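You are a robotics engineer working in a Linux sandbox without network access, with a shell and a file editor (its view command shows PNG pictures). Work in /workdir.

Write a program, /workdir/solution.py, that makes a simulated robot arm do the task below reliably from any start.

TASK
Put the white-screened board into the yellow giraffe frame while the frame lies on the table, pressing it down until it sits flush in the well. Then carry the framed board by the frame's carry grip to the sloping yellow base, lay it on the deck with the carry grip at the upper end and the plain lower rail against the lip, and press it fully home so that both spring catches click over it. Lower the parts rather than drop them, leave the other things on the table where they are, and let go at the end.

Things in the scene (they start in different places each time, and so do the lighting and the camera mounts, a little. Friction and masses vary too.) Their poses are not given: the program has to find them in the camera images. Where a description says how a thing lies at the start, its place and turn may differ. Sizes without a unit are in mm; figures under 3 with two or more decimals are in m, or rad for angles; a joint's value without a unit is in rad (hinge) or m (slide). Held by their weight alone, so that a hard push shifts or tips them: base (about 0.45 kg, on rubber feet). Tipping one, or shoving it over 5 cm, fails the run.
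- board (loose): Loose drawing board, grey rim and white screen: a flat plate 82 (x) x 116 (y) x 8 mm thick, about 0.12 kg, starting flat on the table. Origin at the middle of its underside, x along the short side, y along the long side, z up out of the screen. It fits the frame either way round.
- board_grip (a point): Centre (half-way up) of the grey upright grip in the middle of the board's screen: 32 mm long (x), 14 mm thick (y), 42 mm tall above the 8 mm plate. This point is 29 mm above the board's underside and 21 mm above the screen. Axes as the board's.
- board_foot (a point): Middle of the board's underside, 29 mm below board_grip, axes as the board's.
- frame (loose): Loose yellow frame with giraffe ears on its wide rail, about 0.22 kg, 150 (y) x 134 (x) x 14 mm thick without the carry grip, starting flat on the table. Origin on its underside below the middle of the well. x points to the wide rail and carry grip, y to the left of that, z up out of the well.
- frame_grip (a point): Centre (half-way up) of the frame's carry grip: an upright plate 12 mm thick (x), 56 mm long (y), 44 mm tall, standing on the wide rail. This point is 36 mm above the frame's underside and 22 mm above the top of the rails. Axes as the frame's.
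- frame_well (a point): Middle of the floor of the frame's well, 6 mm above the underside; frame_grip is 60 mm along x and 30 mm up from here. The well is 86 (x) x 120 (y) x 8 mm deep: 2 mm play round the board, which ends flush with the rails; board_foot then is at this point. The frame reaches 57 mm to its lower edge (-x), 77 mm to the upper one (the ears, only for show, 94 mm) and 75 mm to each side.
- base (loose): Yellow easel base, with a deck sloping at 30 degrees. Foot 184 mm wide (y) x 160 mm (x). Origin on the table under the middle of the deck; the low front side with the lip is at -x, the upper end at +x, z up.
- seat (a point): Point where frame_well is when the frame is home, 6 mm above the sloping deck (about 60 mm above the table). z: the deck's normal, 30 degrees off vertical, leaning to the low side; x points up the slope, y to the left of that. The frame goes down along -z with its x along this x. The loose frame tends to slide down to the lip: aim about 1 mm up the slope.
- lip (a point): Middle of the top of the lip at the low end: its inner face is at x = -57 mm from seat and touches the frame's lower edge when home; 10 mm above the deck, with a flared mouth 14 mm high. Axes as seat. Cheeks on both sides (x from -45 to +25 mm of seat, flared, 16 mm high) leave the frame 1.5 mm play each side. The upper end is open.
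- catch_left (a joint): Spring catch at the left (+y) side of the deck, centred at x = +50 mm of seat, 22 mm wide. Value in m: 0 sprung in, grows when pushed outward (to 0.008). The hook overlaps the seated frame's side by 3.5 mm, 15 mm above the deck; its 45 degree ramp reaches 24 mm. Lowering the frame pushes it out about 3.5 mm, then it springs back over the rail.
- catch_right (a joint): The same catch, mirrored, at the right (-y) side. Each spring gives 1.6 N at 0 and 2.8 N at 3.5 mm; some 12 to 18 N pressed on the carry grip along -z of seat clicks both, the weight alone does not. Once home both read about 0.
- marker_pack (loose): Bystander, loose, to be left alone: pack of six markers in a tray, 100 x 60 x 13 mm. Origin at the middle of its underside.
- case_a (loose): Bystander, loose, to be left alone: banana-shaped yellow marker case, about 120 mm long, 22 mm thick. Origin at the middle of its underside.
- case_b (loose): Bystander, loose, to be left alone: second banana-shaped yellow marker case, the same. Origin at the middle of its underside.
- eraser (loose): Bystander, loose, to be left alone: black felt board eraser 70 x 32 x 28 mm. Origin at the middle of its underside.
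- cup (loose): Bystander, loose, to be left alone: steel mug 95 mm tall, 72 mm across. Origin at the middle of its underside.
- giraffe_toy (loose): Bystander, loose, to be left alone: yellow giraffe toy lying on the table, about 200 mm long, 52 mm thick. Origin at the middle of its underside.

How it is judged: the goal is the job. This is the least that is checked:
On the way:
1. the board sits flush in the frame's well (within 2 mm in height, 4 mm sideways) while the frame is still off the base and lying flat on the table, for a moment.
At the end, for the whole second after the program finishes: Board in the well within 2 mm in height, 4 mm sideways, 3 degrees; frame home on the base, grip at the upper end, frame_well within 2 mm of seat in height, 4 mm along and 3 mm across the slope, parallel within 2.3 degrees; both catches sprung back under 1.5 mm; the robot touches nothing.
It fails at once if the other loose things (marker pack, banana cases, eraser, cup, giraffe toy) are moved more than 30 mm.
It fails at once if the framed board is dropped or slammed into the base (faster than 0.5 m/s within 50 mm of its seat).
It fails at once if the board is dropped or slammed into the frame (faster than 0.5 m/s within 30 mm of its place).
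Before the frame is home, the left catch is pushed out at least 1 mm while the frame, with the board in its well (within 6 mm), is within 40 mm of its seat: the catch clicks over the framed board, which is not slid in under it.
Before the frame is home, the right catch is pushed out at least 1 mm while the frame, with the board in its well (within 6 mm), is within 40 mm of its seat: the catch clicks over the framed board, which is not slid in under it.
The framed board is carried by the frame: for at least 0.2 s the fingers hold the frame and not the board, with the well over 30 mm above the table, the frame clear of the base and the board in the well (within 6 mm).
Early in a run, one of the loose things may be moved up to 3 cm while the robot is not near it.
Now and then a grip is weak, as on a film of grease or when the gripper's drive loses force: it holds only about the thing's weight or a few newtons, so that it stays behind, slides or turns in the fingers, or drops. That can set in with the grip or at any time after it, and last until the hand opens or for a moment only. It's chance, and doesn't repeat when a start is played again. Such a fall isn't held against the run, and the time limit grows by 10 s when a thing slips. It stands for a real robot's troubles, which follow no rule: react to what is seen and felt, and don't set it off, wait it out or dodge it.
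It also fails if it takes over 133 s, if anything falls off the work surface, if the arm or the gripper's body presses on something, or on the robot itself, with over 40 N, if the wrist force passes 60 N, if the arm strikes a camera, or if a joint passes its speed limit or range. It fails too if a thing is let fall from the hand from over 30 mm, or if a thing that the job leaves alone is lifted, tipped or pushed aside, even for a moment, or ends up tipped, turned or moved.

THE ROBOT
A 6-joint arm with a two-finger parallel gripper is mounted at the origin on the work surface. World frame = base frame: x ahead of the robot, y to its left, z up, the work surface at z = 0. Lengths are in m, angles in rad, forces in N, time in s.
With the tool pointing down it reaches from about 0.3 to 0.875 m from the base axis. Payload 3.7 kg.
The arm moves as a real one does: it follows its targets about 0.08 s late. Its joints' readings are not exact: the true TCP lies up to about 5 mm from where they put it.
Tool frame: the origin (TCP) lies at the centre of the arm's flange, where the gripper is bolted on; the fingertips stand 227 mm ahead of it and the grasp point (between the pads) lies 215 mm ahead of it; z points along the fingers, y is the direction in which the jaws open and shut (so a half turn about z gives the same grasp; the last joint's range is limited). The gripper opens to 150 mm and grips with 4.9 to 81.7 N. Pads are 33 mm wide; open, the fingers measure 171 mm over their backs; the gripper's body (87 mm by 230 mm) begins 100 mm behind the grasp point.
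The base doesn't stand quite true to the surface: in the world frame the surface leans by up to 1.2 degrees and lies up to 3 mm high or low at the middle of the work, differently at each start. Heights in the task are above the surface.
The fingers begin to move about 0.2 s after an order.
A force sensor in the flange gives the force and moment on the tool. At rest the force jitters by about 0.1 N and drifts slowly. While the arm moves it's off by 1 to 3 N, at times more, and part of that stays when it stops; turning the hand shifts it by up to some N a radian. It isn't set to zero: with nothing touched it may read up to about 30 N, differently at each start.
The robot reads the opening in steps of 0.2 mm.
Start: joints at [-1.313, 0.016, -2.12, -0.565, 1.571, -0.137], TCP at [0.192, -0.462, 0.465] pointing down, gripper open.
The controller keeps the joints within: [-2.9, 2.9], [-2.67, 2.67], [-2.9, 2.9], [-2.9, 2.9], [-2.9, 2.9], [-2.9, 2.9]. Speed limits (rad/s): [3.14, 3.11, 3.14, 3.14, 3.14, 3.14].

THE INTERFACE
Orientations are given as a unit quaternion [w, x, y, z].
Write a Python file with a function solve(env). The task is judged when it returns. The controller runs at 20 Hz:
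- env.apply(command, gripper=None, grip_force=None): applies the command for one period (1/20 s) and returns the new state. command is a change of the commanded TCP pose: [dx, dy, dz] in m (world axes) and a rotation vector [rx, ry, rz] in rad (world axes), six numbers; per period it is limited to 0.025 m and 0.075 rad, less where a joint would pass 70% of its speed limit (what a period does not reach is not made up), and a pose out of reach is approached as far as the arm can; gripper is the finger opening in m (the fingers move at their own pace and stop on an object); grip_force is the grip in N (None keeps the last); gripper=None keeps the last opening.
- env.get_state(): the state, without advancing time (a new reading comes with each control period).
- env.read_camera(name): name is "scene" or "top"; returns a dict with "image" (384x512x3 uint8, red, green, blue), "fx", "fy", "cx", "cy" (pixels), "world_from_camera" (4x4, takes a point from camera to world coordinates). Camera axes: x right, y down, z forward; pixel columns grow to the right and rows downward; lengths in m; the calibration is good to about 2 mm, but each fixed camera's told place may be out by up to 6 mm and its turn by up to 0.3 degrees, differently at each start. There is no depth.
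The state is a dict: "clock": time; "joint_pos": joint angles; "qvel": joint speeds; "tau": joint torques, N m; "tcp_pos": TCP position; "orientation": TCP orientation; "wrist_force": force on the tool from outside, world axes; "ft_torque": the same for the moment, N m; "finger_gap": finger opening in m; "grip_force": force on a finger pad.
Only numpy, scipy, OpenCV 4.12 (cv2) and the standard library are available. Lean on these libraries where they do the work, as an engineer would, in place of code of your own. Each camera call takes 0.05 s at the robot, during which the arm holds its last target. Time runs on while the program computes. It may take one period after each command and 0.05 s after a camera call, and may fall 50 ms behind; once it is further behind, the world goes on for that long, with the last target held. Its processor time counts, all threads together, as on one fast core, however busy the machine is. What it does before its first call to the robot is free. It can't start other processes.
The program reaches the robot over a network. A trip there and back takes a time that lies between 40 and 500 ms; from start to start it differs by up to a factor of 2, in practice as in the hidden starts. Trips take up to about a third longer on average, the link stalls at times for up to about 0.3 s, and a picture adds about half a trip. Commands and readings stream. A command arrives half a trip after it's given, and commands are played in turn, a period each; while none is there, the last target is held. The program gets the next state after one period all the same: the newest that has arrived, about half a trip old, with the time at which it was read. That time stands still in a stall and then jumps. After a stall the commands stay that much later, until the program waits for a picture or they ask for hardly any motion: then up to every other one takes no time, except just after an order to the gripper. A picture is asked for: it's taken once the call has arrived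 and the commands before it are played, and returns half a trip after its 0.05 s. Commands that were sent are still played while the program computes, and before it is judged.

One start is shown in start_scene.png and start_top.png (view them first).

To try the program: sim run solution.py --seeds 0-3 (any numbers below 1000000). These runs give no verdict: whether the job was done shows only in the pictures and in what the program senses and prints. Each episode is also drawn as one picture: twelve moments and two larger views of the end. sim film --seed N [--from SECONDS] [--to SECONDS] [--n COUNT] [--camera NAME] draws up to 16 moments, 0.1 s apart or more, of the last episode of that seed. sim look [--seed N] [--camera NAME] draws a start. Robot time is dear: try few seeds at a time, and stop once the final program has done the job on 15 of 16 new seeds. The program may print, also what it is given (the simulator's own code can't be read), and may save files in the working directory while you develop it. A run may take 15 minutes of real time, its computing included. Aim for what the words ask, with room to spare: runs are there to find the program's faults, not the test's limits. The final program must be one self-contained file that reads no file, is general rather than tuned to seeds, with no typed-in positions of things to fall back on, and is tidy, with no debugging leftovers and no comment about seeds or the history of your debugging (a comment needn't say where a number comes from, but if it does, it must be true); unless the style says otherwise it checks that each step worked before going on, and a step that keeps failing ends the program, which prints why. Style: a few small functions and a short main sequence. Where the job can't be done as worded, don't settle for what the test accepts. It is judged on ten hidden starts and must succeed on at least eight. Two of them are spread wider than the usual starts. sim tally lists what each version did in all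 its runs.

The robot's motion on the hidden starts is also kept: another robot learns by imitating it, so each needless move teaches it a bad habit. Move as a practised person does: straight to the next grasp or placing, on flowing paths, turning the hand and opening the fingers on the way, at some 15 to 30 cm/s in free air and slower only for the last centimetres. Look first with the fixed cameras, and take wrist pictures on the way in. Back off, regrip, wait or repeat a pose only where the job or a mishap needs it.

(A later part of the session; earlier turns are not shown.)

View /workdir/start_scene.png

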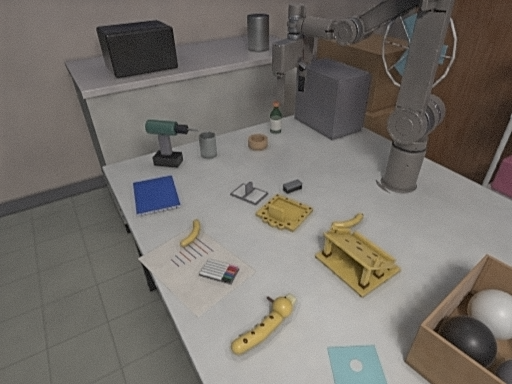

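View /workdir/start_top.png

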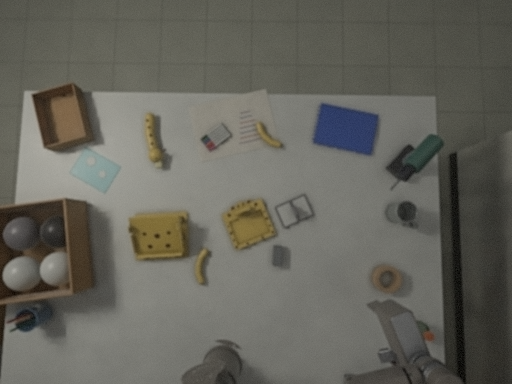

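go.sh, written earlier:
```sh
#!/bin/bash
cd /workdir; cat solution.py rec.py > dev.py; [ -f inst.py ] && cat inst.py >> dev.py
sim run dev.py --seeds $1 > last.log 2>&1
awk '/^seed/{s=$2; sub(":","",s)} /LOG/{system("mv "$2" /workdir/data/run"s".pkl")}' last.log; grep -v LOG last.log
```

```bash
cd /workdir && cat -n solution.py | sed -n 1,420p
```

```bash
cd /workdir && cat -n solution.py | sed -n 420,800p; cat rec.py inst.py go.sh ed.py an.py an2.py
```

```text
     1	"""Put the drawing board into the giraffe frame, then click the framed board onto the sloping base.
     2	
     3	Poses come from fitting drawings of the parts to the camera pictures. A carried part is measured in
     4	the same picture as its target, so that the errors of camera and arm cancel. Touch ends each placing.
     5	"""
     6	import cv2
     7	import numpy as np
     8	from scipy.linalg import inv
     9	from scipy.ndimage import convolve1d
    10	from scipy.spatial.transform import Rotation
    11	
    12	MM = 1e-3
    13	PERIOD = 0.05
    14	
    15	
    16	class Mishap(Exception):
    17	    """A step did not work; the job goes on from a fresh look."""
    18	
    19	
    20	# ---------------------------------------------------------------- geometry
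    21	
    22	def pose(position=(0, 0, 0), turn=(0, 0, 0)):
    23	    """4x4 pose from a position and a rotation vector."""
    24	    T = np.eye(4)
    25	    T[:3, :3] = cv2.Rodrigues(np.array(turn, float))[0]
    26	    T[:3, 3] = position
    27	    return T
    28	
    29	
    30	def yawed(angle):
    31	    return pose(turn=(0, 0, angle))
    32	
    33	
    34	def raised(height):
    35	    return pose((0, 0, height))
    36	
    37	
    38	def nudged(T, x):
    39	    """T shifted by x[:3] and turned about its own origin by x[3:], both in the outer axes."""
    40	    return pose(T[:3, 3] + x[:3], x[3:]) @ pose(-T[:3, 3]) @ T
    41	
    42	
    43	def twist(T):
    44	    return np.r_[T[:3, 3], cv2.Rodrigues(T[:3, :3])[0].ravel()]
    45	
    46	
    47	def transform(T, points):
    48	    return np.asarray(points) @ T[:3, :3].T + T[:3, 3]
    49	
    50	
    51	def apart(A, B):
    52	    return np.linalg.norm(A[:3, 3] - B[:3, 3])
    53	
    54	
    55	def tilt(T):
    56	    return np.arccos(min(T[2, 2], 1))
    57	
    58	
    59	def wrap(angle):
    60	    return (angle + np.pi) % (2 * np.pi) - np.pi
    61	
    62	
    63	# ---------------------------------------------------------------- the parts (sizes in mm)
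    64	
    65	def prism(outline, z0, z1, paint, at):
    66	    """Faces of an upright prism over a counter-clockwise outline; only its top if it has no height."""
    67	    low, high = (transform(at, np.c_[outline, np.full(len(outline), z)] * MM) for z in (z0, z1))
    68	    sides = [np.array([low[i - 1], low[i], high[i], high[i - 1]]) for i in range(len(outline))]
    69	    return [(face, paint) for face in [high] + (sides + [low[::-1]] if z1 > z0 else [])]
    70	
    71	
    72	def box(x0, x1, y0, y1, z0, z1, paint='yellow', at=pose()):
    73	    y0, y1 = sorted((y0, y1))
    74	    return prism([(x0, y0), (x1, y0), (x1, y1), (x0, y1)], z0, z1, paint, at)
    75	
    76	
    77	def disc(x, y, radius, z0, z1, paint='brown', at=pose()):
    78	    angles = np.arange(10) * np.pi / 5
    79	    return prism(np.c_[x + radius * np.cos(angles), y + radius * np.sin(angles)], z0, z1, paint, at)
    80	
    81	
    82	class Shape:
    83	    """Convex faces. Those of one paint that face the same way share a shade."""
    84	
    85	    def __init__(self, faces):
    86	        most = max(len(face) for face, _ in faces)
    87	        self.corners = np.array([np.vstack([face] + [face[-1:]] * (most - len(face))) for face, _ in faces])
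    88	        normals = np.cross(self.corners[:, 1] - self.corners[:, 0], self.corners[:, 2] - self.corners[:, 1])
    89	        self.normals = normals / np.linalg.norm(normals, axis=1, keepdims=True)
    90	        keys = [(paint, *np.round(1.4 * normal)) for (_, paint), normal in zip(faces, self.normals)]
    91	        shades = sorted(set(keys))
    92	        self.shades = [shades.index(key) for key in keys]
    93	        self.paints = [shade[0] for shade in shades]
    94	
    95	
    96	def board_shape():
    97	    faces = box(-41, 41, -58, 58, 0, 8, 'grey') + box(-16, 16, -7, 7, 8, 50, 'grip')
    98	    for s in (1, -1):
    99	        faces += box(-35.7, 35.7, 5 * s, 52.7 * s, 8.1, 8.1, 'white')
   100	    return Shape(faces)
   101	
   102	
   103	def frame_shape():
   104	    faces = (box(-57, -43, -75, 75, 0, 14) + box(43, 77, -75, 75, 0, 14) + box(-43, 43, -60, 60, 6, 6)
   105	             + box(54, 66, -28, 28, 14, 58) + disc(71.4, 0, 23, 0, 13, 'yellow'))
   106	    spots = [(-48, 67, 4.7), (-22, 67, 3.7), (4, 67, 4.7), (30, 67, 3.1), (64, 50, 5.6), (-50.2, 28, 4.3), (81, 10, 4)]
   107	    for s in (1, -1):
   108	        faces += box(-43, 43, 60 * s, 75 * s, 0, 14) + disc(78.4, 30 * s, 13, 0, 12.5, 'yellow')
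   109	        faces += disc(80.5, 30 * s, 6.8, 14.3, 14.3)
   110	        for x, y, radius in spots:
   111	            faces += disc(x, y * s, radius, 15, 15)
   112	    return Shape(faces)
   113	
   114	
   115	def base_shape():
   116	    faces = (box(-70.5, 87, -91.3, 91.3, 0, 12.4) + box(-64, 83.3, -84, 84, -6.3, 0, at=DECK)
   117	             + box(-63, -57.5, -76, 76, 0, 15.5, at=DECK) + disc(10, 0, 9, .5, .5, at=DECK))
   118	    for s in (1, -1):
   119	        faces += box(-45, 26, 77 * s, 83.5 * s, 0, 16, at=DECK) + box(39, 61, 75 * s, 82 * s, 0, 24.5, at=DECK)
   120	        faces += disc(20, 40 * s, 6.2, .5, .5, at=DECK) + disc(-30, 30 * s, 8, .5, .5, at=DECK)
   121	        faces += disc(-64.5, 50 * s, 6.4, 12.7, 12.7) + disc(-64.5, 15 * s, 4.8, 12.7, 12.7)
   122	        for x, top in ((0, 50), (60, 85)):
   123	            faces += box(x - 7, x + 7, 63 * s, 77 * s, 12.4, top)
   124	            faces += box(x - 10.5, x + 10.5, 59.5 * s, 80.5 * s, 12.4, 19, 'brown')
   125	    return Shape(faces)
   126	
   127	
   128	def hand_shape(gap):
   129	    """Outline of the gripper about its grasp point, to blank out what it hides."""
   130	    half = gap / MM / 2
   131	    faces = box(-30, 30, -110, 110, 105, 205, 'robot') + box(-40, 40, -40, 40, 205, 340, 'robot')
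   132	    for s in (1, -1):
   133	        faces += box(-18, 18, half * s, (half + 13) * s, -13, 105, 'robot')
   134	    return Shape(faces)
   135	
   136	
   137	DECK = pose((0, 0, 55.2 * MM), (0, -np.pi / 6, 0))   # the frame's origin when home, on the base
   138	LOWER_EDGE = pose((-57 * MM, 0, 0))                  # on the frame
   139	WELL = raised(6 * MM)                                # the board's origin when flush, on the frame
   140	SHAPES = {'base': base_shape(), 'frame': frame_shape(), 'board': board_shape()}
   141	TABLE = Shape(box(-400, 400, -650, 650, -.1, -.1, 'table'))
   142	WRIST_LINK = Shape(box(-240, 0, -40, 40, -40, 40, 'robot'))
   143	GRIPS = {'board': raised(32 * MM), 'frame': pose((60 * MM, 0, 37 * MM), (0, 0, np.pi / 2))}
   144	THICKNESS = {'board': 14 * MM, 'frame': 12 * MM}
   145	PAINTS = {'table': (150, 150, 150), 'yellow': (165, 135, 55), 'brown': (60, 35, 20),
   146	          'grey': (70, 70, 72), 'grip': (95, 95, 98), 'white': (165, 165, 165)}
   147	
   148	
   149	# ---------------------------------------------------------------- drawing and comparing
   150	
   151	OPTICS = {'scene': (0.72, 1.1), 'top': (1.25, 0.6)}   # blur in pixels, sharpening
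   152	LUMA_CHROMA = np.array([[.299, .587, .114], [.5, -.419, -.081], [-.169, -.331, .5]], 'f4')
   153	MODEL_ERROR = np.diag([0.3 * MM] * 3 + [0.007] * 3) ** 2
   154	
   155	
   156	def blur(image, sigma):
   157	    return cv2.GaussianBlur(image, (0, 0), sigma, borderType=cv2.BORDER_REPLICATE).reshape(image.shape)
   158	
   159	
   160	def grow(image, size):
   161	    return cv2.dilate(image, np.ones((size, size)))
   162	
   163	
   164	def project(view, points):
   165	    return points[..., :2] / points[..., 2:] * (view['fx'], view['fy']) + (view['cx'], view['cy'])
   166	
   167	
   168	def rays(view, u, v):
   169	    return (u - view['cx']) / view['fx'], (v - view['cy']) / view['fy']
   170	
   171	
   172	def window(view, shape, T):
   173	    """Pixel bounds (u0, v0, u1, v1) round a shape at pose T in the camera."""
   174	    uv = project(view, transform(T, shape.corners.reshape(-1, 3)))
   175	    size = np.array(view['image'].shape[1::-1])
   176	    return (*np.clip(uv.min(0) - 4, 0, size - 8).astype(int), *np.clip(uv.max(0) + 6, 8, size).astype(int))
   177	
   178	
   179	def render(view, things, bounds, fine):
   180	    """Draw (shape, pose in the camera) pairs with fine x fine samples to a pixel.
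   181	
   182	    Returns each shade's share of each pixel, the shades' paints and owners, and 1/depth of each sample.
   183	    """
   184	    u0, v0, u1, v1 = bounds
   185	    w, h = u1 - u0, v1 - v0
   186	    x, y = (g.astype('f4') for g in rays(view, u0 - .5 + (np.arange(w * fine) + .5) / fine,
   187	                                         v0 - .5 + (np.arange(h * fine) + .5) / fine))
   188	    label, near = np.zeros((len(y), len(x)), np.int32), np.zeros((len(y), len(x)), 'f4')
   189	    paints, owners = ['table'], [-1]
   190	    for owner, (shape, T) in enumerate(things):
   191	        corners, normals = transform(T, shape.corners), shape.normals @ T[:3, :3].T
   192	        offset = np.sum(normals * corners[:, 0], 1)
   193	        p = corners[..., :2] / corners[..., 2:]
   194	        edge = np.roll(p, -1, 1) - p
   195	        slope = edge[..., 0] / np.where(edge[..., 1] == 0, 1, edge[..., 1])
   196	        c0, c1, r0, r1 = (np.searchsorted(g, f(p[..., k], 1)) for k, g in enumerate((x, y)) for f in (np.min, np.max))
   197	        for i in np.flatnonzero((offset < 0) & (c1 > c0) & (r1 > r0)):
   198	            xs, ys, area = x[c0[i]:c1[i]], y[r0[i]:r1[i], None], np.s_[r0[i]:r1[i], c0[i]:c1[i]]
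   199	            crossing = (p[i, :, 0] + (ys - p[i, :, 1]) * slope[i]).astype('f4')
   200	            left = crossing[:, edge[i, :, 1] > 0].max(1, keepdims=True)
   201	            right = crossing[:, edge[i, :, 1] < 0].min(1, keepdims=True)
   202	            a, b, c = (normals[i] / offset[i]).astype('f4')
   203	            face = a * xs + (b * ys + c)
   204	            hit = (xs >= left) & (xs < right) & (face > near[area])
   205	            np.copyto(near[area], face, where=hit)
   206	            np.copyto(label[area], len(paints) + shape.shades[i], where=hit)
   207	        paints += shape.paints
   208	        owners += [owner] * len(shape.paints)
   209	    pixel = (np.arange(len(y)) // fine * w)[:, None] + np.arange(len(x)) // fine
   210	    share = np.bincount((pixel * len(paints) + label).ravel(), minlength=h * w * len(paints)).reshape(h, w, -1)
   211	    seen = share.any((0, 1)) | (np.array(owners) < 0)
   212	    return share[..., seen].astype('f4') / fine ** 2, np.array(paints)[seen], np.array(owners)[seen], near
   213	
   214	
   215	def colour_in(seen, layers, used, trust):
   216	    """Fit a colour to each layer, and a smooth light, to the picture; shadows and clutter lose weight."""
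   217	    steepness = sum(d ** 2 for d in np.gradient(seen, axis=(0, 1)))
   218	    weight, light = used.astype('f4'), np.ones(used.shape + (1,), 'f4')
   219	    for _ in range(3):
   220	        bases = [(layer * light)[used] for layer in layers]
   221	        solvers = [inv((a.T * weight[used]) @ a + 1e-3 * np.eye(a.shape[1], dtype='f4'), check_finite=False)
   222	                   @ (a.T * weight[used]) for a in bases]
   223	        model = np.dstack([layers[c > 0] @ (solvers[c > 0] @ seen[used][:, c]) for c in range(3)])
   224	        luma = model[..., 0]
   225	        light = ((blur(weight * luma * seen[..., 0], 3) + 1) / (blur(weight * luma ** 2, 3) + 1))[..., None]
   226	        error = seen - model * light
   227	        noise = (1.5 * np.median(np.abs(error[used]), 0) + 0.3) * (1, 3, 3)
   228	        weight = (used * trust / (1 + np.sum(error ** 2 / (noise ** 2 + steepness), 2) / 6)).astype('f4')
   229	    return model, light[used], error[used], weight[used], noise, bases, solvers
   230	
   231	
   232	def compare(view, things, hazy):
   233	    """Compare the first of the things with the picture; both blurred if hazy, to pull in a rough guess.
   234	
   235	    Returns the normal equations for its twist in its own axes, and its match: the share of the error
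   236	    that is gone when it is drawn in full rather than as a plain patch.
   237	    """
   238	    (shape, T), fine = things[0], 2 if hazy else 4
   239	    u0, v0, u1, v1 = bounds = window(view, shape, T)
   240	    share, paints, owners, near = render(view, things, bounds, fine)
   241	    nooks = np.clip((blur(near, 1.8 * fine) - near) / (near ** 2 + 1e-6) / (2.3 * MM), 0, 1)
   242	    layers = np.dstack([share, cv2.resize(nooks, share.shape[1::-1], interpolation=cv2.INTER_AREA)])
   243	    near = grow(near, fine)[fine // 2::fine, fine // 2::fine]
   244	    own = grow(near * (share[..., owners == 0].sum(2) > 0), 5)
   245	    used = (own > 0) & (grow(share[..., paints == 'robot'].sum(2), 3) == 0)
   246	    if used.sum() < 60:
   247	        return np.zeros((6, 6)), np.zeros(6), 0.0
   248	    spots = share[..., (paints == 'brown') & (owners == 0)].sum(2)   # shadows shift outlines, but not spots
   249	    trust = np.where(grow(spots, 3) > 0.1, 1, 0.1) if spots.any() and not hazy else np.ones(used.shape)
   250	    softness, sharpening = OPTICS[view['name']]
   251	    soft = blur(layers, softness)
   252	    seen = view['image'][v0:v1, u0:u1].astype('f4') @ LUMA_CHROMA.T
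   253	    layers = [soft + sharpening * (soft - blur(soft, 1.1)), blur(layers, 2.1)]
   254	    if hazy:
   255	        seen, layers = blur(seen, 1.2), [blur(layer, 1.2) for layer in layers]
   256	    model, light, error, weight, noise, bases, solvers = colour_in(seen, layers, used, trust)
   257	
   258	    v, u = np.nonzero(used)
   259	    x, y = rays(view, u + u0, v + v0)
   260	    points = transform(inv(T), np.c_[x, y, np.ones(len(x))] / own[used][:, None])
   261	    in_front = own * (grow(near * (share[..., owners > 0].sum(2) > 0.9), 3) <= own)
   262	    shifts = [(T[k, :3] - r[:, None] * T[2, :3]) * (view[f] * in_front[used])[:, None]
   263	              for k, r, f in ((0, x, 'fx'), (1, y, 'fy'))]
   264	    flow_u, flow_v = (np.c_[d, np.cross(points, d)] for d in shifts)
   265	    H, g = np.zeros((6, 6)), np.zeros(6)
   266	    for c in range(3):
   267	        dv, du = (d[used][:, None] * light for d in np.gradient(model[..., c]))
   268	        J = -(du * flow_u + dv * flow_v)
   269	        J = (J - bases[c > 0] @ (solvers[c > 0] @ J)) / noise[c]
   270	        H += (J.T * weight) @ J
   271	        g += (J.T * weight) @ error[:, c] / noise[c]
   272	    depth_error = np.r_[0.008 * inv(T)[:3, 3], 0, 0, 0]
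   273	    doubt = MODEL_ERROR * max(1, 900 / used.sum()) ** 2 + np.outer(depth_error, depth_error)
   274	    H, g = (np.linalg.solve(np.eye(6) + H @ doubt, a) for a in (H, g))   # the drawing is not exact
   275	    if hazy or used.sum() < 200:
   276	        return H, g, 0.0
   277	    mine = np.append(owners == 0, False)
   278	    plain = [np.dstack([layer[..., ~mine], layer[..., mine].sum(2)]) for layer in layers]
   279	    plain_error = colour_in(seen, plain, used, trust)[2]
   280	    return H, g, 1 - trust[used] @ np.abs(error[:, 0]) / (trust[used] @ np.abs(plain_error[:, 0]))
   281	
   282	
   283	def adjust(arrange, sigma):
   284	    """Gauss-Newton fit of parameters x ~ N(0, sigma), where arrange(x) lists the (view, things) to compare."""
   285	    x, prior = np.zeros(len(sigma)), np.diag(np.power(sigma, -2.0))
   286	    hazy = True
   287	    for count in range(14):
   288	        varied = [arrange(x + 1e-4 * e) for e in np.eye(len(x))]
   289	        H, g, matches = prior, -prior @ x, []
   290	        for k, (view, things) in enumerate(arrange(x)):
   291	            back = inv(things[0][1])
   292	            chain = np.array([twist(back @ sights[k][1][0][1]) for sights in varied]).T / 1e-4
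   293	            Hk, gk, match = compare(view, things, hazy)
   294	            H, g = H + chain.T @ Hk @ chain, g + chain.T @ gk
   295	            matches.append(match)
   296	        step = np.linalg.solve(H, g)
   297	        x = x + step
   298	        if not hazy and step @ H @ step < 0.15:
   299	            break
   300	        hazy = hazy and count < 5 and step @ H @ step > 3
   301	    return x, matches
   302	
   303	
   304	def marks(image):
   305	    """Yellowness and thin dark detail: both change little with the light."""
   306	    r, g, b = cv2.split(image.astype('f4') + 8)
   307	    luma = blur(r + g + b, 0.7)
   308	    dark = 1 - luma / cv2.morphologyEx(luma, cv2.MORPH_CLOSE, np.ones((7, 7)))
   309	    return np.dstack([np.clip(3 * ((r + g) / 2 - b) / (r + g + b) - 0.15, 0, 0.5), 2.5 * np.minimum(dark, 0.35)])
   310	
   311	
   312	def search(view, camera, things, guesses, reach):
   313	    """Slide a drawing of the things at each guessed pose over the picture.
   314	
   315	    Returns the least misfit and that guess, shifted level to its best place.
   316	    """
   317	    found = []
   318	    for T in guesses:
   319	        local = inv(camera) @ T
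   320	        u0, v0, u1, v1 = bounds = window(view, things[0][0], local)
   321	        share, paints, _, _ = render(view, [(shape, local @ at) for shape, at in things], bounds, 2)
   322	        drawing = marks(blur(share @ np.array([PAINTS[p] for p in paints], 'f4'), OPTICS[view['name']][0]))
   323	        n = int(reach * view['fx'] / local[2, 3])
   324	        left, top = max(u0 - n, 0), max(v0 - n, 0)
   325	        misfit = cv2.matchTemplate(view['marks'][top:v1 + n, left:u1 + n], drawing, cv2.TM_SQDIFF)
   326	        least, _, (du, dv), _ = cv2.minMaxLoc(misfit)
   327	        ray = camera[:3, :3] @ (*rays(view, *(project(view, local[:3, 3]) + (left + du - u0, top + dv - v0))), 1)
   328	        place = camera[:3, 3] + ray * (T[2, 3] - camera[2, 3]) / ray[2]
   329	        found.append((least / (np.sum(drawing ** 2) + 1e-6), pose(place - T[:3, 3]) @ T))
   330	    return min(found, key=score)
   331	
   332	
   333	def score(candidate):
   334	    return candidate[0]
   335	
   336	
   337	# ---------------------------------------------------------------- what the robot knows of the scene
   338	
   339	# How far a guessed pose may be off, in the table's axes.
   340	LYING = np.array([2 * MM, 2 * MM, 0.05 * MM, 5e-4, 5e-4, 0.01])
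   341	SHIFTED = np.array([10 * MM, 10 * MM, 0.05 * MM, 5e-4, 5e-4, 0.1])
   342	HELD = np.array([6 * MM, 6 * MM, 2 * MM, 0.004, 0.004, 0.006])
   343	FELT = np.array([6 * MM, 6 * MM, 0.3 * MM, 0.01, 0.01, 0.01])
   344	SNUG = np.array([2 * MM, 2 * MM, 1 * MM, 0.005, 0.005, 0.01])
   345	LOOSE = np.array([10 * MM, 10 * MM, 10 * MM, 0.1, 0.1, 0.1])
   346	IN_PLACE = {'board': (4 * MM, 4 * MM, 3 * MM, 0.045, 0.06, 0.08), 'frame': (4 * MM, 5 * MM, 2.5 * MM, 0.035, 0.04, 0.05)}
   347	SURE, SEEN = 0.35, 0.2   # a match that ends a search, and the least one that is believed
   348	
   349	
   350	class World:
   351	    """Poses of the table, the cameras and the parts, and the latest pictures."""
   352	
   353	    def __init__(self, env):
   354	        self.env, self.views, self.robot = env, [], []
   355	        self.table, self.cameras, self.parts = None, {}, {}
   356	        self.framed = False   # the board lies in the well and moves with the frame
   357	
   358	    def look(self, *cameras):
   359	        self.views = [dict(self.env.read_camera(name), name=name) for name in cameras]
   360	        for view in self.views:
   361	            view['marks'] = marks(view['image'])
   362	
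   363	    def things(self, name):
   364	        rider = [(SHAPES['board'], WELL)] if name == 'frame' and self.framed else []
   365	        return [(SHAPES[name], pose())] + rider
   366	
   367	    def moved(self, name, T):
   368	        """The parts' poses with one of them at T."""
   369	        parts = {**self.parts, name: T}
   370	        if name == 'frame' and self.framed:
   371	            parts['board'] = T @ inv(self.parts['frame']) @ self.parts['board']
   372	        return parts
   373	
   374	    def sights(self, views, names, parts, cameras, table):
   375	        """For each picture and each named part: that part, then all that is round it, in the camera's axes."""
   376	        sights = []
   377	        for view in views:
   378	            back = inv(cameras[view['name']])
   379	            things = {name: (SHAPES[name], back @ T) for name, T in parts.items()}
   380	            rest = [(shape, back @ T) for shape, T in self.robot + [(TABLE, table)]]
   381	            sights += [(view, [things[n]] + [things[m] for m in things if m != n] + rest) for n in names]
   382	        return sights
   383	
   384	    def fit(self, name, guess, sigma, views=None):
   385	        """Refine a guess of a part's pose in the latest pictures; returns the better picture's match and the pose."""
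   386	        def placed(x):
   387	            return self.table @ nudged(inv(self.table) @ guess, x)
   388	
   389	        def arrange(x):
   390	            return self.sights(views or self.views, [name], self.moved(name, placed(x)), self.cameras, self.table)
   391	
   392	        x, matches = adjust(arrange, sigma)
   393	        return max(matches), placed(x)
   394	
   395	    def detect(self, name):
   396	        """Find a part lying anywhere on the table in the top picture; returns the match and the pose."""
   397	        view, camera, things = self.views[-1], self.cameras['top'], self.things(name)
   398	        view = dict(view, marks=view['marks'].copy())
   399	        for larger in list(SHAPES)[:list(SHAPES).index(name)]:   # already found: not to be taken for this part
   400	            thing = SHAPES[larger], inv(camera) @ self.parts[larger]
   401	            u0, v0, u1, v1 = bounds = window(view, *thing)
   402	            view['marks'][v0:v1, u0:u1] *= render(view, [thing], bounds, 1)[0][..., :1]
   403	        places = [search(view, camera, things, [self.table @ pose((0, side, 0), (0, 0, a))
   404	                                                for a in np.arange(12) * np.pi / 12], 0.25)
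   405	                  for side in (-0.28, 0, 0.28)]
   406	        fits = []
   407	        for _, T in sorted(places, key=score):
   408	            ways = [search(view, camera, things, [T @ yawed(way + a) for a in (-0.1, 0, 0.1)], 0.03)
   409	                    for way in np.arange(4) * np.pi / 2]
   410	            for _, guess in sorted(ways, key=score):
   411	                fits.append(self.fit(name, guess, SHIFTED, [view]))
   412	                if score(fits[-1]) > SURE:
   413	                    return fits[-1]
   414	        return max((self.fit(name, T, SHIFTED) for _, T in fits), key=score)
   415	
   416	    def survey(self):
   417	        """Find the three parts, then fit them together with the table's height and lean and the cameras' errors."""
   418	        def placed(x):
   419	            table = nudged(self.table, (0, 0, *x[:3], 0))
   420	            parts = {n: table @ inv(self.table) @ T @ pose((a, b, 0), (0, 0, c))
```

```text
   420	            parts = {n: table @ inv(self.table) @ T @ pose((a, b, 0), (0, 0, c))
   421	                     for (n, T), (a, b, c) in zip(self.parts.items(), x[3:12].reshape(3, 3))}
   422	            cameras = {n: nudged(T, e) for (n, T), e in zip(self.cameras.items(), x[12:].reshape(2, 6))}
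   423	            return parts, cameras, table
   424	
   425	        self.look('scene', 'top')
   426	        self.cameras = {view['name']: view['world_from_camera'] for view in self.views}
   427	        self.table, self.parts = pose((0.55, 0, 0)), {}
   428	        for name in SHAPES:
   429	            _, self.parts[name] = self.detect(name)
   430	        sigma = [2 * MM, 0.009, 0.009] + [0.02, 0.02, 0.2] * 3 + ([2.5 * MM] * 3 + [0.002] * 3) * 2
   431	        x, matches = adjust(lambda x: self.sights(self.views, SHAPES, *placed(x)), sigma)
   432	        self.parts, self.cameras, self.table = placed(x)
   433	        print('survey', np.round(matches, 2), x[:3], np.sum((x / sigma)[12:] ** 2))
   434	        views_agree = np.sum((x / sigma)[12:] ** 2) < 30
   435	        return views_agree and all(match > SEEN for match in matches)
   436	
   437	    def settle(self, name, fits):
   438	        """Take the first of the fits that is sure, or else the best; returns whether the part counts as seen."""
   439	        tried = []
   440	        for fit in fits:
   441	            tried.append(fit)
   442	            if score(fit) > SURE:
   443	                break
   444	        match, T = max(tried, key=score)
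   445	        if match > SEEN:
   446	            self.parts = self.moved(name, T)
   447	        return match > SEEN
   448	
   449	    def track(self, name, sigma):
   450	        """Update a part's pose, also if it has shifted by some centimetres; returns whether it was seen."""
   451	        def fits():
   452	            match, T = self.fit(name, known, sigma)
   453	            yield self.fit(name, T, wide) if apart(known, T) > 1.5 * sigma[0] else (match, T)
   454	            for view in self.views:
   455	                _, T = search(view, self.cameras[view['name']], self.things(name), guesses, 0.045)
   456	                yield self.fit(name, nudged(known, (*(T - known)[:3, 3], 0, 0, 0)), wide)
   457	
   458	        known, wide = self.parts[name], SHIFTED if sigma is LYING else sigma
   459	        guesses = [nudged(known, (0, 0, 0, 0, 0, a)) for a in (0, -0.15, 0.15)]
   460	        return self.settle(name, fits())
   461	
   462	    def track_base(self):
   463	        """The base is measured best while its deck is bare, so its pose is changed only if it has clearly moved."""
   464	        known = self.parts['base']
   465	        if self.track('base', LYING) and apart(known, self.parts['base']) < 2.5 * MM:
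   466	            self.parts['base'] = known
   467	
   468	    def refind(self, name, supports):
   469	        """Find a part that may have fallen: where it was, on one of the supports, or anywhere on the table."""
   470	        def guesses():
   471	            yield self.parts[name]
   472	            yield self.detect(name)[1]
   473	            for T in supports:
   474	                yield T
   475	                for way in np.arange(4) * np.pi / 2:
   476	                    turned = [T @ yawed(way + a) for a in np.arange(-3, 3) * np.pi / 12]
   477	                    yield search(self.views[-1], self.cameras['top'], self.things(name), turned, 0.1)[1]
   478	
   479	        return self.settle(name, (self.fit(name, T, LOOSE) for T in guesses())) and self.track(name, LOOSE)
   480	
   481	    def ground(self, points):
   482	        """Height that each point must stay above to pass over what stands on the table."""
   483	        x, y, _ = transform(inv(self.parts['base']), points).T
   484	        over_base = (np.abs(x - 0.008) < 0.1) & (np.abs(y) < 0.112)
   485	        height = np.maximum(0.06, over_base * np.minimum(0.088 + x * np.tan(np.pi / 6), 0.108))
   486	        return points[:, 2] - transform(inv(self.table), points)[:, 2] + height
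   487	
   488	    def place(self, name):
   489	        """Where the board or the frame belongs; the board the way round that it is nearest to."""
   490	        if name == 'frame':
   491	            return self.parts['base'] @ DECK
   492	        well = self.parts['frame'] @ WELL
   493	        return well if well[:3, 0] @ self.parts['board'][:3, 0] > 0 else well @ yawed(np.pi)
   494	
   495	    def in_place(self, name):
   496	        e = twist(inv(self.place(name)) @ self.parts[name])
   497	        if abs(e[:3]).max() < .03: print('error', name, np.round(e * 1e3, 1))
   498	        return np.all(np.abs(twist(inv(self.place(name)) @ self.parts[name])) < IN_PLACE[name])
   499	
   500	    def confirm(self, name):
   501	        """Whether the pictures show the part in its place, rather than propped up near it."""
   502	        snug, free = (self.fit(name, self.place(name), sigma) for sigma in (SNUG, LOOSE))
   503	        print('confirm', name, round(snug[0], 2), round(free[0], 2))
   504	        return self.settle(name, [free if score(free) > score(snug) + 0.04 else snug]) and self.in_place(name)
   505	
   506	
   507	# ---------------------------------------------------------------- the arm
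   508	
   509	FLANGE = pose((0, 0, 0.215), (np.pi, 0, 0))   # the TCP from the hand: grasp point, z up the fingers, y across the jaws
   510	SPEED, TURN_RATE = 0.27, 1.25
   511	OPENING, GRIP_FORCE = 44 * MM, 55
   512	STIFFNESS = 5 / MM   # N for each m that the arm's target lies beyond a contact
   513	LEAD = 5.5 * MM      # readings come late: a target at most this far beyond them cannot press too hard
   514	SEATED = 3.5 * MM    # a part that is stopped below this height is in its place
   515	
   516	
   517	def unpack(h):
   518	    """Hand pose from position, lean and turn: six numbers that can be interpolated."""
   519	    return pose(h[:3], (h[3], h[4], 0)) @ yawed(h[5])
   520	
   521	
   522	def ahead(T):
   523	    """The hand's turn that centres the last joint at this place."""
   524	    return np.arctan2(T[1, 3], T[0, 3]) - 0.13
   525	
   526	
   527	def pack(T):
   528	    lean = np.cross((0, 0, 1), T[:3, 2]) / np.sinc(tilt(T) / np.pi)
   529	    level = pose(turn=-lean) @ T
   530	    return np.r_[T[:3, 3], lean[:2], ahead(T) + wrap(np.arctan2(level[1, 0], level[0, 0]) - ahead(T))]
   531	
   532	
   533	class Arm:
   534	    """Streams hand poses to the robot and notices when what it holds is lost."""
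   535	
   536	    def __init__(self, env):
   537	        self.env, self.state = env, env.get_state()
   538	        self.hand = self.sensed()
   539	        self.holding = self.taken_at = None
   540	        self.tare = self.state['wrist_force']
   541	
   542	    def sensed(self):
   543	        turn = Rotation.from_quat(np.roll(self.state['orientation'], -1)).as_rotvec()
   544	        return pose(self.state['tcp_pos'], turn) @ inv(FLANGE)
   545	
   546	    def step(self, hand, **gripper):
   547	        old, new = self.hand @ FLANGE, hand @ FLANGE
   548	        turn = Rotation.from_matrix(new[:3, :3] @ old[:3, :3].T).as_rotvec()
   549	        self.state = self.env.apply(np.r_[new[:3, 3] - old[:3, 3], turn], **gripper)
   550	        self.hand = hand
   551	        if self.holding and self.state['finger_gap'] < THICKNESS[self.holding] / 2:
   552	            lost, self.holding = self.holding, None
   553	            raise Mishap(f'the {lost} slipped out of the fingers')
   554	
   555	    def follow(self, *legs, **gripper):
   556	        """One flowing motion through (pose, speed) waypoints, with the corners rounded."""
   557	        points, times = [pack(self.hand)], [0]
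   558	        for T, speed in legs:
   559	            points.append(pack(T))
   560	            d = points[-1] - points[-2]
   561	            times.append(times[-1] + max(np.linalg.norm(d[:3]) / speed, np.linalg.norm(d[3:]) / TURN_RATE, 1e-3))
   562	        clock = np.arange(-3, times[-1] / PERIOD + 5) * PERIOD
   563	        path = np.array([np.interp(clock, times, column) for column in np.transpose(points)]).T
   564	        for h in convolve1d(path, np.hanning(11) / np.hanning(11).sum(), axis=0, mode='nearest'):
   565	            self.step(unpack(h), **gripper)
   566	            gripper = {}
   567	
   568	    def grasp(self, name):
   569	        """Close on a part's grip; a grip that stays weak is opened and taken once more."""
   570	        for _ in range(2):
   571	            self.step(self.hand, gripper=0.0, grip_force=GRIP_FORCE)
   572	            for _ in range(40):
   573	                self.step(self.hand)
   574	                on_grip = abs(self.state['finger_gap'] - THICKNESS[name]) < 2.5 * MM
   575	                if on_grip and self.state['grip_force'] > 0.7 * GRIP_FORCE:
   576	                    self.holding, self.taken_at = name, self.sensed()
   577	                    return
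   578	            self.release()
   579	            if not on_grip:
   580	                break
   581	        raise Mishap(f'the fingers got no firm hold of the {name}')
   582	
   583	    def release(self, wait=8):
   584	        self.holding = None
   585	        self.step(self.hand, gripper=OPENING)
   586	        for _ in range(wait):
   587	            self.step(self.hand)
   588	
   589	    def press(self, path, height, force, blocked, floor=-18 * MM):
   590	        """Come down along path(height) until the seat, at about height 0, pushes back with the force.
   591	
   592	        Also stops at the floor, or if something higher up holds against the force `blocked`.
   593	        Returns the height reached.
   594	        """
   595	        seat, start, pushes, waited = path(0), height, [0, 0], 0
   596	        while True:
   597	            reached = (inv(seat) @ self.sensed())[2, 3]
   598	            pushes.append((self.state['wrist_force'] - self.tare) @ seat[:3, 2])
   599	            if min(pushes[-3:]) > (force if reached < SEATED else blocked) or reached < floor + 2 * MM or waited > 25:
   600	                print('press', round(reached * 1e3, 1), round(height * 1e3, 1), round(pushes[-1], 1), waited)
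   601	                return reached
   602	            lowest = max(min(reached, start) - LEAD, min(reached, 0) - force / STIFFNESS - 0.5 * MM, floor)
   603	            step = np.clip(height - lowest, 0, 0.009 * PERIOD)
   604	            waited = waited + 1 if step < 0.02 * MM else 0
   605	            height -= step
   606	            self.step(path(height))
   607	
   608	
   609	FINGERTIPS = np.array([(x, y, -0.012) for x in (-0.02, 0.02) for y in (-0.035, 0.035)])
   610	
   611	
   612	def underside(name, grip):
   613	    """A grid of points under a part that is held at `grip`, in the hand's axes."""
   614	    (x0, y0, _), (x1, y1, _) = (f(SHAPES[name].corners, (0, 1)) for f in (np.min, np.max))
   615	    return transform(inv(grip), [(x, y, 0) for x in np.linspace(x0, x1, 5) for y in np.linspace(y0, y1, 5)])
   616	
   617	
   618	def route(world, start, goal, outline=FINGERTIPS):
   619	    """Waypoints straight to the goal, arched just enough to lift the outline over everything."""
   620	    path = np.linspace(pack(start), pack(goal), 17)
   621	    for h in path:
   622	        points = transform(unpack(h), outline)
   623	        h[2] += max(0, np.max(world.ground(points) + 0.012 - points[:, 2]))
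   624	    for _ in range(100):
   625	        path[1:-1, 2] = np.maximum(path[1:-1, 2], (path[:-2, 2] + path[2:, 2]) / 2)
   626	    return [(unpack(h), SPEED) for h in path] + [(goal, SPEED)]
   627	
   628	
   629	def handiest(arm, *poses):
   630	    """A half turn of the hand, or none: whichever turns least through the poses, within the wrist's range."""
   631	    def cost(half_turn):
   632	        turned = [T @ half_turn for T in poses]
   633	        turns = [pack(T)[5] for T in [arm.hand] + turned]
   634	        return np.abs(np.diff(turns)).sum() + 100 * sum(abs(pack(T)[5] - ahead(T)) > 2.6 for T in turned)
   635	
   636	    return min(yawed(0), yawed(np.pi), key=cost)
   637	
   638	
   639	# ---------------------------------------------------------------- the job
   640	
   641	PRESS = {'board': (6, 8), 'frame': (13, 34)}   # N that end a press: in the place, and above it
   642	
   643	
   644	def require(condition, otherwise):
   645	    if not condition:
   646	        raise Mishap(otherwise)
   647	
   648	
   649	def glance(arm, world, cameras=('scene', 'top')):
   650	    """Take pictures with the hand at rest."""
   651	    arm.step(arm.hand)
   652	    world.look(*cameras)
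   653	    arm.step(arm.hand)
   654	    arm.tare = arm.state['wrist_force']
   655	    hand = arm.sensed()
   656	    wrist = pose((hand @ raised(0.3))[:3, 3], (0, 0, arm.state['joint_pos'][0]))
   657	    world.robot = [(hand_shape(arm.state['finger_gap']), hand), (WRIST_LINK, wrist)]
   658	
   659	
   660	def take(arm, world, name, grip, approach=()):
   661	    """Come down round a part's grip and close; returns the hand's pose on the part.
   662	
   663	    If the part has fallen on something, the hand feels its way down.
   664	    """
   665	    hand, rest = world.parts[name] @ grip, inv(world.table) @ world.parts[name]
   666	    if abs(rest[2, 3]) < 3 * MM and tilt(rest) < 0.05:
   667	        arm.follow(*approach, (hand @ raised(0.025), 0.15), (hand, 0.08))
   668	    else:
   669	        arm.follow(*approach, (hand @ raised(0.036), 0.1))
   670	        reached = arm.press(lambda height: hand @ raised(height), 0.036, 8, 8, floor=0)
   671	        require(reached < 8 * MM, f'something is in the way of the grip of the {name}')
   672	    arm.grasp(name)
   673	    return inv(world.parts[name]) @ arm.sensed()
   674	
   675	
   676	def sight_in(arm, world, name, grip, sigma):
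   677	    """Measure the held part and its target in the same pictures; returns the hand's pose on the part."""
   678	    glance(arm, world)
   679	    expected = arm.sensed() @ inv(grip)
   680	    world.parts = world.moved(name, expected)
   681	    require(world.track(name, sigma), f'the {name} is not where the hand should hold it')
   682	    _, free = world.fit(name, world.parts[name], LOOSE)
   683	    print('free', np.round(twist(inv(world.parts[name]) @ free) * 1e3, 1))
   684	    require(tilt(inv(expected) @ free) < 0.1, f'the {name} has turned in the fingers')
   685	    if name == 'board':
   686	        world.track('frame', LYING)
   687	    else:
   688	        world.track_base()
   689	    return inv(world.parts[name]) @ arm.sensed()
   690	
   691	
   692	def lower_board(seat, grip):
   693	    return lambda height: seat @ raised(height) @ grip
   694	
   695	
   696	def lower_frame(seat, grip):
   697	    """The lower rail goes in behind the lip first, where it stops the base sliding off; then the top swings down.
   698	
   699	    Below the seat the path leans towards the lip, so that the last push bears down on the base's feet.
   700	    """
   701	    def path(height):
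   702	        rail = min(height, 5 * MM + max(0, height - 25 * MM))
   703	        swing = (height - rail) / 0.117
   704	        up_slope = 1.5 * MM + 15 * MM * swing + np.clip(height, -3 * MM, 0)
   705	        return seat @ LOWER_EDGE @ pose((up_slope, 0, rail), (0, -swing, 0)) @ inv(LOWER_EDGE) @ grip
   706	
   707	    return path
   708	
   709	
   710	def seat_part(arm, world, name, grip, lower, rim):
   711	    """Lower the held part and press it in; if it lands on the rim, back off and aim again. Returns the height reached."""
   712	    sigma = HELD
   713	    for _ in range(3):
   714	        grip = sight_in(arm, world, name, grip, sigma)
   715	        path = lower(world.place(name), grip)
   716	        arm.follow((path(rim + 0.012), 0.15), (path(rim + 0.003), 0.05))
   717	        reached = arm.press(path, rim + 0.003, *PRESS[name])
   718	        if reached < SEATED:
   719	            return reached
   720	        if name == 'board':   # the rails are level, so the touch tells the board's height better than a picture
   721	            grip, sigma = raised(reached - rim) @ grip, FELT
   722	        arm.follow((world.place(name) @ raised(rim + 0.012) @ grip, 0.06))
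   723	    raise Mishap(f'the {name} keeps landing on the rim')
   724	
   725	
   726	def insert_board(arm, world):
   727	    grip = GRIPS['board'] @ handiest(arm, world.parts['board'] @ GRIPS['board'])
   728	    arm.follow(*route(world, arm.hand, world.parts['board'] @ grip @ raised(0.06)), gripper=OPENING)
   729	    glance(arm, world, ('scene',))   # any part may have been moved since the first look
   730	    require(world.track('board', LYING), 'the board is not where it was')
   731	    world.track('frame', LYING)
   732	    world.track_base()
   733	    grip = take(arm, world, 'board', grip)
   734	
   735	    above = world.parts['frame'] @ WELL @ pose((-0.018, 0, 0.034)) @ grip   # clear of the frame's grip
   736	    arm.follow(*route(world, arm.hand, above @ handiest(arm, above), underside('board', grip)))
   737	    reached = seat_part(arm, world, 'board', grip, lower_board, rim=8 * MM)
   738	    arm.release()
   739	    require(reached > -SEATED, 'the fingers slid down the grip of the board')
   740	    world.parts['board'], world.framed = world.place('board'), True
   741	
   742	
   743	def press_nested_frame(arm, world, grip):
   744	    """Press home a frame that lies in the base already. One catch may have it, so it is slid off the lip, not lifted."""
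   745	    seat, lying = world.place('frame'), world.parts['frame']
   746	    clear = pose(seat[:3, 0] * max(0, 3 * MM - (inv(seat) @ lying @ LOWER_EDGE)[0, 3] - 57 * MM)) @ lying @ grip
   747	    arm.follow((clear, 0.02))
   748	    home = seat @ pose((1.5 * MM, 0, 0)) @ grip
   749	    start, end, height = pack(clear), pack(home), max((inv(home) @ clear)[2, 3], 4 * MM)
   750	    arm.press(lambda h: unpack(end + (start - end) * max(h, 0) / height) @ raised(min(h, 0)), height, *PRESS['frame'])
   751	
   752	
   753	def mount_frame(arm, world):
   754	    frame, seat = world.parts['frame'], world.place('frame')
   755	    nested = np.all(np.abs(twist(inv(seat) @ frame)) < (15 * MM, 4 * MM, 14 * MM, 0.15, 0.25, 0.06))
   756	    grip = GRIPS['frame'] @ handiest(arm, frame @ GRIPS['frame'], seat @ GRIPS['frame'])
   757	    grip = take(arm, world, 'frame', grip, route(world, arm.hand, frame @ grip @ raised(0.04)))
   758	    if nested:
   759	        press_nested_frame(arm, world, grip)
   760	    else:
   761	        arm.follow(*route(world, arm.hand, seat @ raised(0.046) @ grip, underside('frame', grip)))
   762	        seat_part(arm, world, 'frame', grip, lower_frame, rim=22 * MM)
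   763	    arm.release()
   764	    arm.follow((arm.hand @ raised(0.09), 0.2))
   765	
   766	    glance(arm, world)
   767	    world.parts = world.moved('frame', world.place('frame'))
   768	    world.track('base', LYING)
   769	    require(world.confirm('frame'), 'the frame is not home')
   770	    require(world.confirm('board'), 'the board has left the well')
   771	
   772	
   773	def take_stock(arm, world):
   774	    """After a mishap: put back what is still held, draw the hand out of the view and find the parts again."""
   775	    if arm.holding:
   776	        spot, outline = arm.taken_at, underside(arm.holding, inv(world.parts[arm.holding]) @ arm.hand)
   777	        arm.follow(*route(world, arm.hand, spot @ raised(0.04), outline), (spot @ raised(0.02), 0.06))
   778	        arm.press(lambda height: spot @ raised(height), 0.02, 5, 8)
   779	    arm.release()
   780	    above, aside = arm.hand @ raised(0.05), pack(arm.hand)
   781	    aside[:5] = *(0.33 * aside[:2] / np.linalg.norm(aside[:2])), 0.19, 0, 0
   782	    if apart(arm.hand, unpack(aside)) > 0.01:
   783	        arm.follow((above, SPEED), *route(world, above, unpack(aside)))
   784	    glance(arm, world)
   785	    world.track('base', LYING)
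   786	    deck = world.place('frame')
   787	    require(world.refind('frame', [deck]), 'cannot find the frame')
   788	    require(world.refind('board', [world.parts['frame'] @ WELL, deck]), 'cannot find the board')
   789	    require(max(map(tilt, world.parts.values())) < 0.8, 'a part has fallen over')
   790	    world.framed = world.in_place('board')
   791	
   792	
   793	def solve(env):
   794	    world, arm = World(env), Arm(env)
   795	    if not any(world.survey() for _ in range(3)):
   796	        print('Stopped: cannot find the board, the frame and the base in both pictures.')
   797	        return
   798	    for attempt in range(5):
   799	        try:
   800	            if attempt:

_solve = solve
def solve(env):
    import pickle, time, traceback
    log = {'steps': [], 'pics': [], 'notes': []}
    class Rec:
        def get_state(s): return env.get_state()
        def apply(s, c, **k):
            st = env.apply(c, **k); log['steps'].append((np.array(c), k, st)); return st
        def read_camera(s, n):
            v = env.read_camera(n); log['pics'].append((len(log['steps']), n, v)); return v
    import builtins
    def p(*a):
        builtins.print('%.1f #%d' % (env.get_state()['clock'], len(log['steps'])), *a)
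    globals()['print'] = p
    np.set_printoptions(suppress=True, linewidth=200, precision=4)
    if 'instrument' in globals(): instrument(log)
    try: _solve(Rec())
    except BaseException: builtins.print(traceback.format_exc())
    f = '/workdir/data/r_%d.pkl' % time.time_ns(); builtins.print('LOG', f)
    pickle.dump(log, open(f, 'wb'))

def instrument(log):
    tr, ft = World.track, World.fit
    last = []
    def fit(self, *a, **k):
        r = ft(self, *a, **k); last.append(round(float(r[0]), 2)); return r
    def track(self, name, sigma):
        known = self.parts[name]; del last[:]
        snap = dict(views=self.views, parts=dict(self.parts), cameras=self.cameras, table=self.table, hand=[T for _, T in self.robot], gap=log['steps'][-1][2]['finger_gap'], framed=self.framed, name=name, sigma=sigma)
        r = tr(self, name, sigma); snap['after'] = dict(self.parts); log['notes'].append(snap)
        print('  track', name, last, np.round(twist(inv(known) @ self.parts[name]) * 1e3, 1)); return r
    World.track, World.fit = track, fit
#!/bin/bash
cd /workdir; cat solution.py rec.py > dev.py; [ -f inst.py ] && cat inst.py >> dev.py
sim run dev.py --seeds $1 > last.log 2>&1
awk '/^seed/{s=$2; sub(":","",s)} /LOG/{system("mv "$2" /workdir/data/run"s".pkl")}' last.log; grep -v LOG last.log
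s=open('solution.py').read()
def rep(a,b):
    global s
    assert s.count(a)==1,(s.count(a),a); s=s.replace(a,b)
def between(a,b,new):
    global s
    i=s.index(a);j=s.index(b,i) if b else len(s);s=s[:i]+new+s[j:]
def save(): open('solution.py','w').write(s)
import pickle,sys,numpy as np,cv2
from scipy.spatial.transform import Rotation as R
np.set_printoptions(suppress=True,linewidth=200,precision=2)
L=pickle.load(open(f'data/run{sys.argv[1]}.pkl','rb'))
st=L['steps'];cmd=np.cumsum([s[0][:3] for s in st],0)+st[0][2]['tcp_pos']
if len(sys.argv)>2:
  for rg in sys.argv[2:]:
    a,b,c=map(int,rg.split(':'))
    for i in range(a,min(b,len(st)),c):
        s=st[i][2];M=R.from_quat(np.roll(st[a][2]['orientation'],-1)).as_matrix()
        print(i,'%.2f'%s['clock'],(cmd[i]-cmd[a])@M*1e3,(s['tcp_pos']-cmd[a])@M*1e3,'F',(s['wrist_force']-st[a][2]['wrist_force'])@M,'T',(s['ft_torque']-st[a][2]['ft_torque'])@M,'%.1f %.1f'%(s['finger_gap']*1e3,s['grip_force']),st[i][1] or '')
    print()
ims=[v['image'][90:350,150:450,::-1] for k,n,v in L['pics']]
while len(ims)%3: ims.append(ims[0]*0)
cv2.imwrite('z.png',cv2.resize(np.vstack([np.hstack(ims[i:i+3]) for i in range(0,len(ims),3)]),None,fx=2.2,fy=2.2,interpolation=cv2.INTER_CUBIC))
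import pickle,sys,numpy as np,solution as S
from scipy.spatial.transform import Rotation as R
np.set_printoptions(suppress=True,linewidth=200,precision=1,floatmode='fixed')
L=pickle.load(open(f'data/run{sys.argv[1]}.pkl','rb'));name=sys.argv[2];stp=int(sys.argv[3])
tgt={'frame':'base','board':'frame'}[name]
for k,n in enumerate(L['notes']):
    if n['name']==name and n['sigma'][0]==.006: break
n=L['notes'][k];m=[q for q in L['notes'][k:] if q['name']==tgt][0]
P=m['after'];seat=P['base']@S.DECK if name=='frame' else P['frame']@S.WELL
if seat[:3,0]@P[name][:3,0]<0: seat=seat@S.yawed(np.pi)
G=S.inv(n['hand'][0])@P[name]
i0=[i for i,c,v in L['pics'] if v['image'] is n['views'][0]['image']][0]
F0=L['steps'][i0][2]
for i in range(i0,len(L['steps']),stp):
    s=L['steps'][i][2];H=S.pose(s['tcp_pos'],R.from_quat(np.roll(s['orientation'],-1)).as_rotvec());T=S.inv(seat)@H@S.inv(S.FLANGE)@G
    F=(s['wrist_force']-F0['wrist_force'])@seat[:3,:3];M=(s['ft_torque']-F0['ft_torque'])@seat[:3,:3]+np.cross((S.inv(seat)@H)[:3,3],F)
    print(i,'%.2f'%s['clock'],'lo',S.transform(T,[(-.057,0,0)])[0]*1e3+[57,0,0],'hi %.1f'%(S.transform(T,[(.05,0,0)])[0,2]*1e3),'rot',S.twist(T)[3:]*57.3,'F',F,'M',M*100,'%.1f %.0f'%(s['finger_gap']*1e3,s['grip_force']))
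    if s['finger_gap']>.04:break
```

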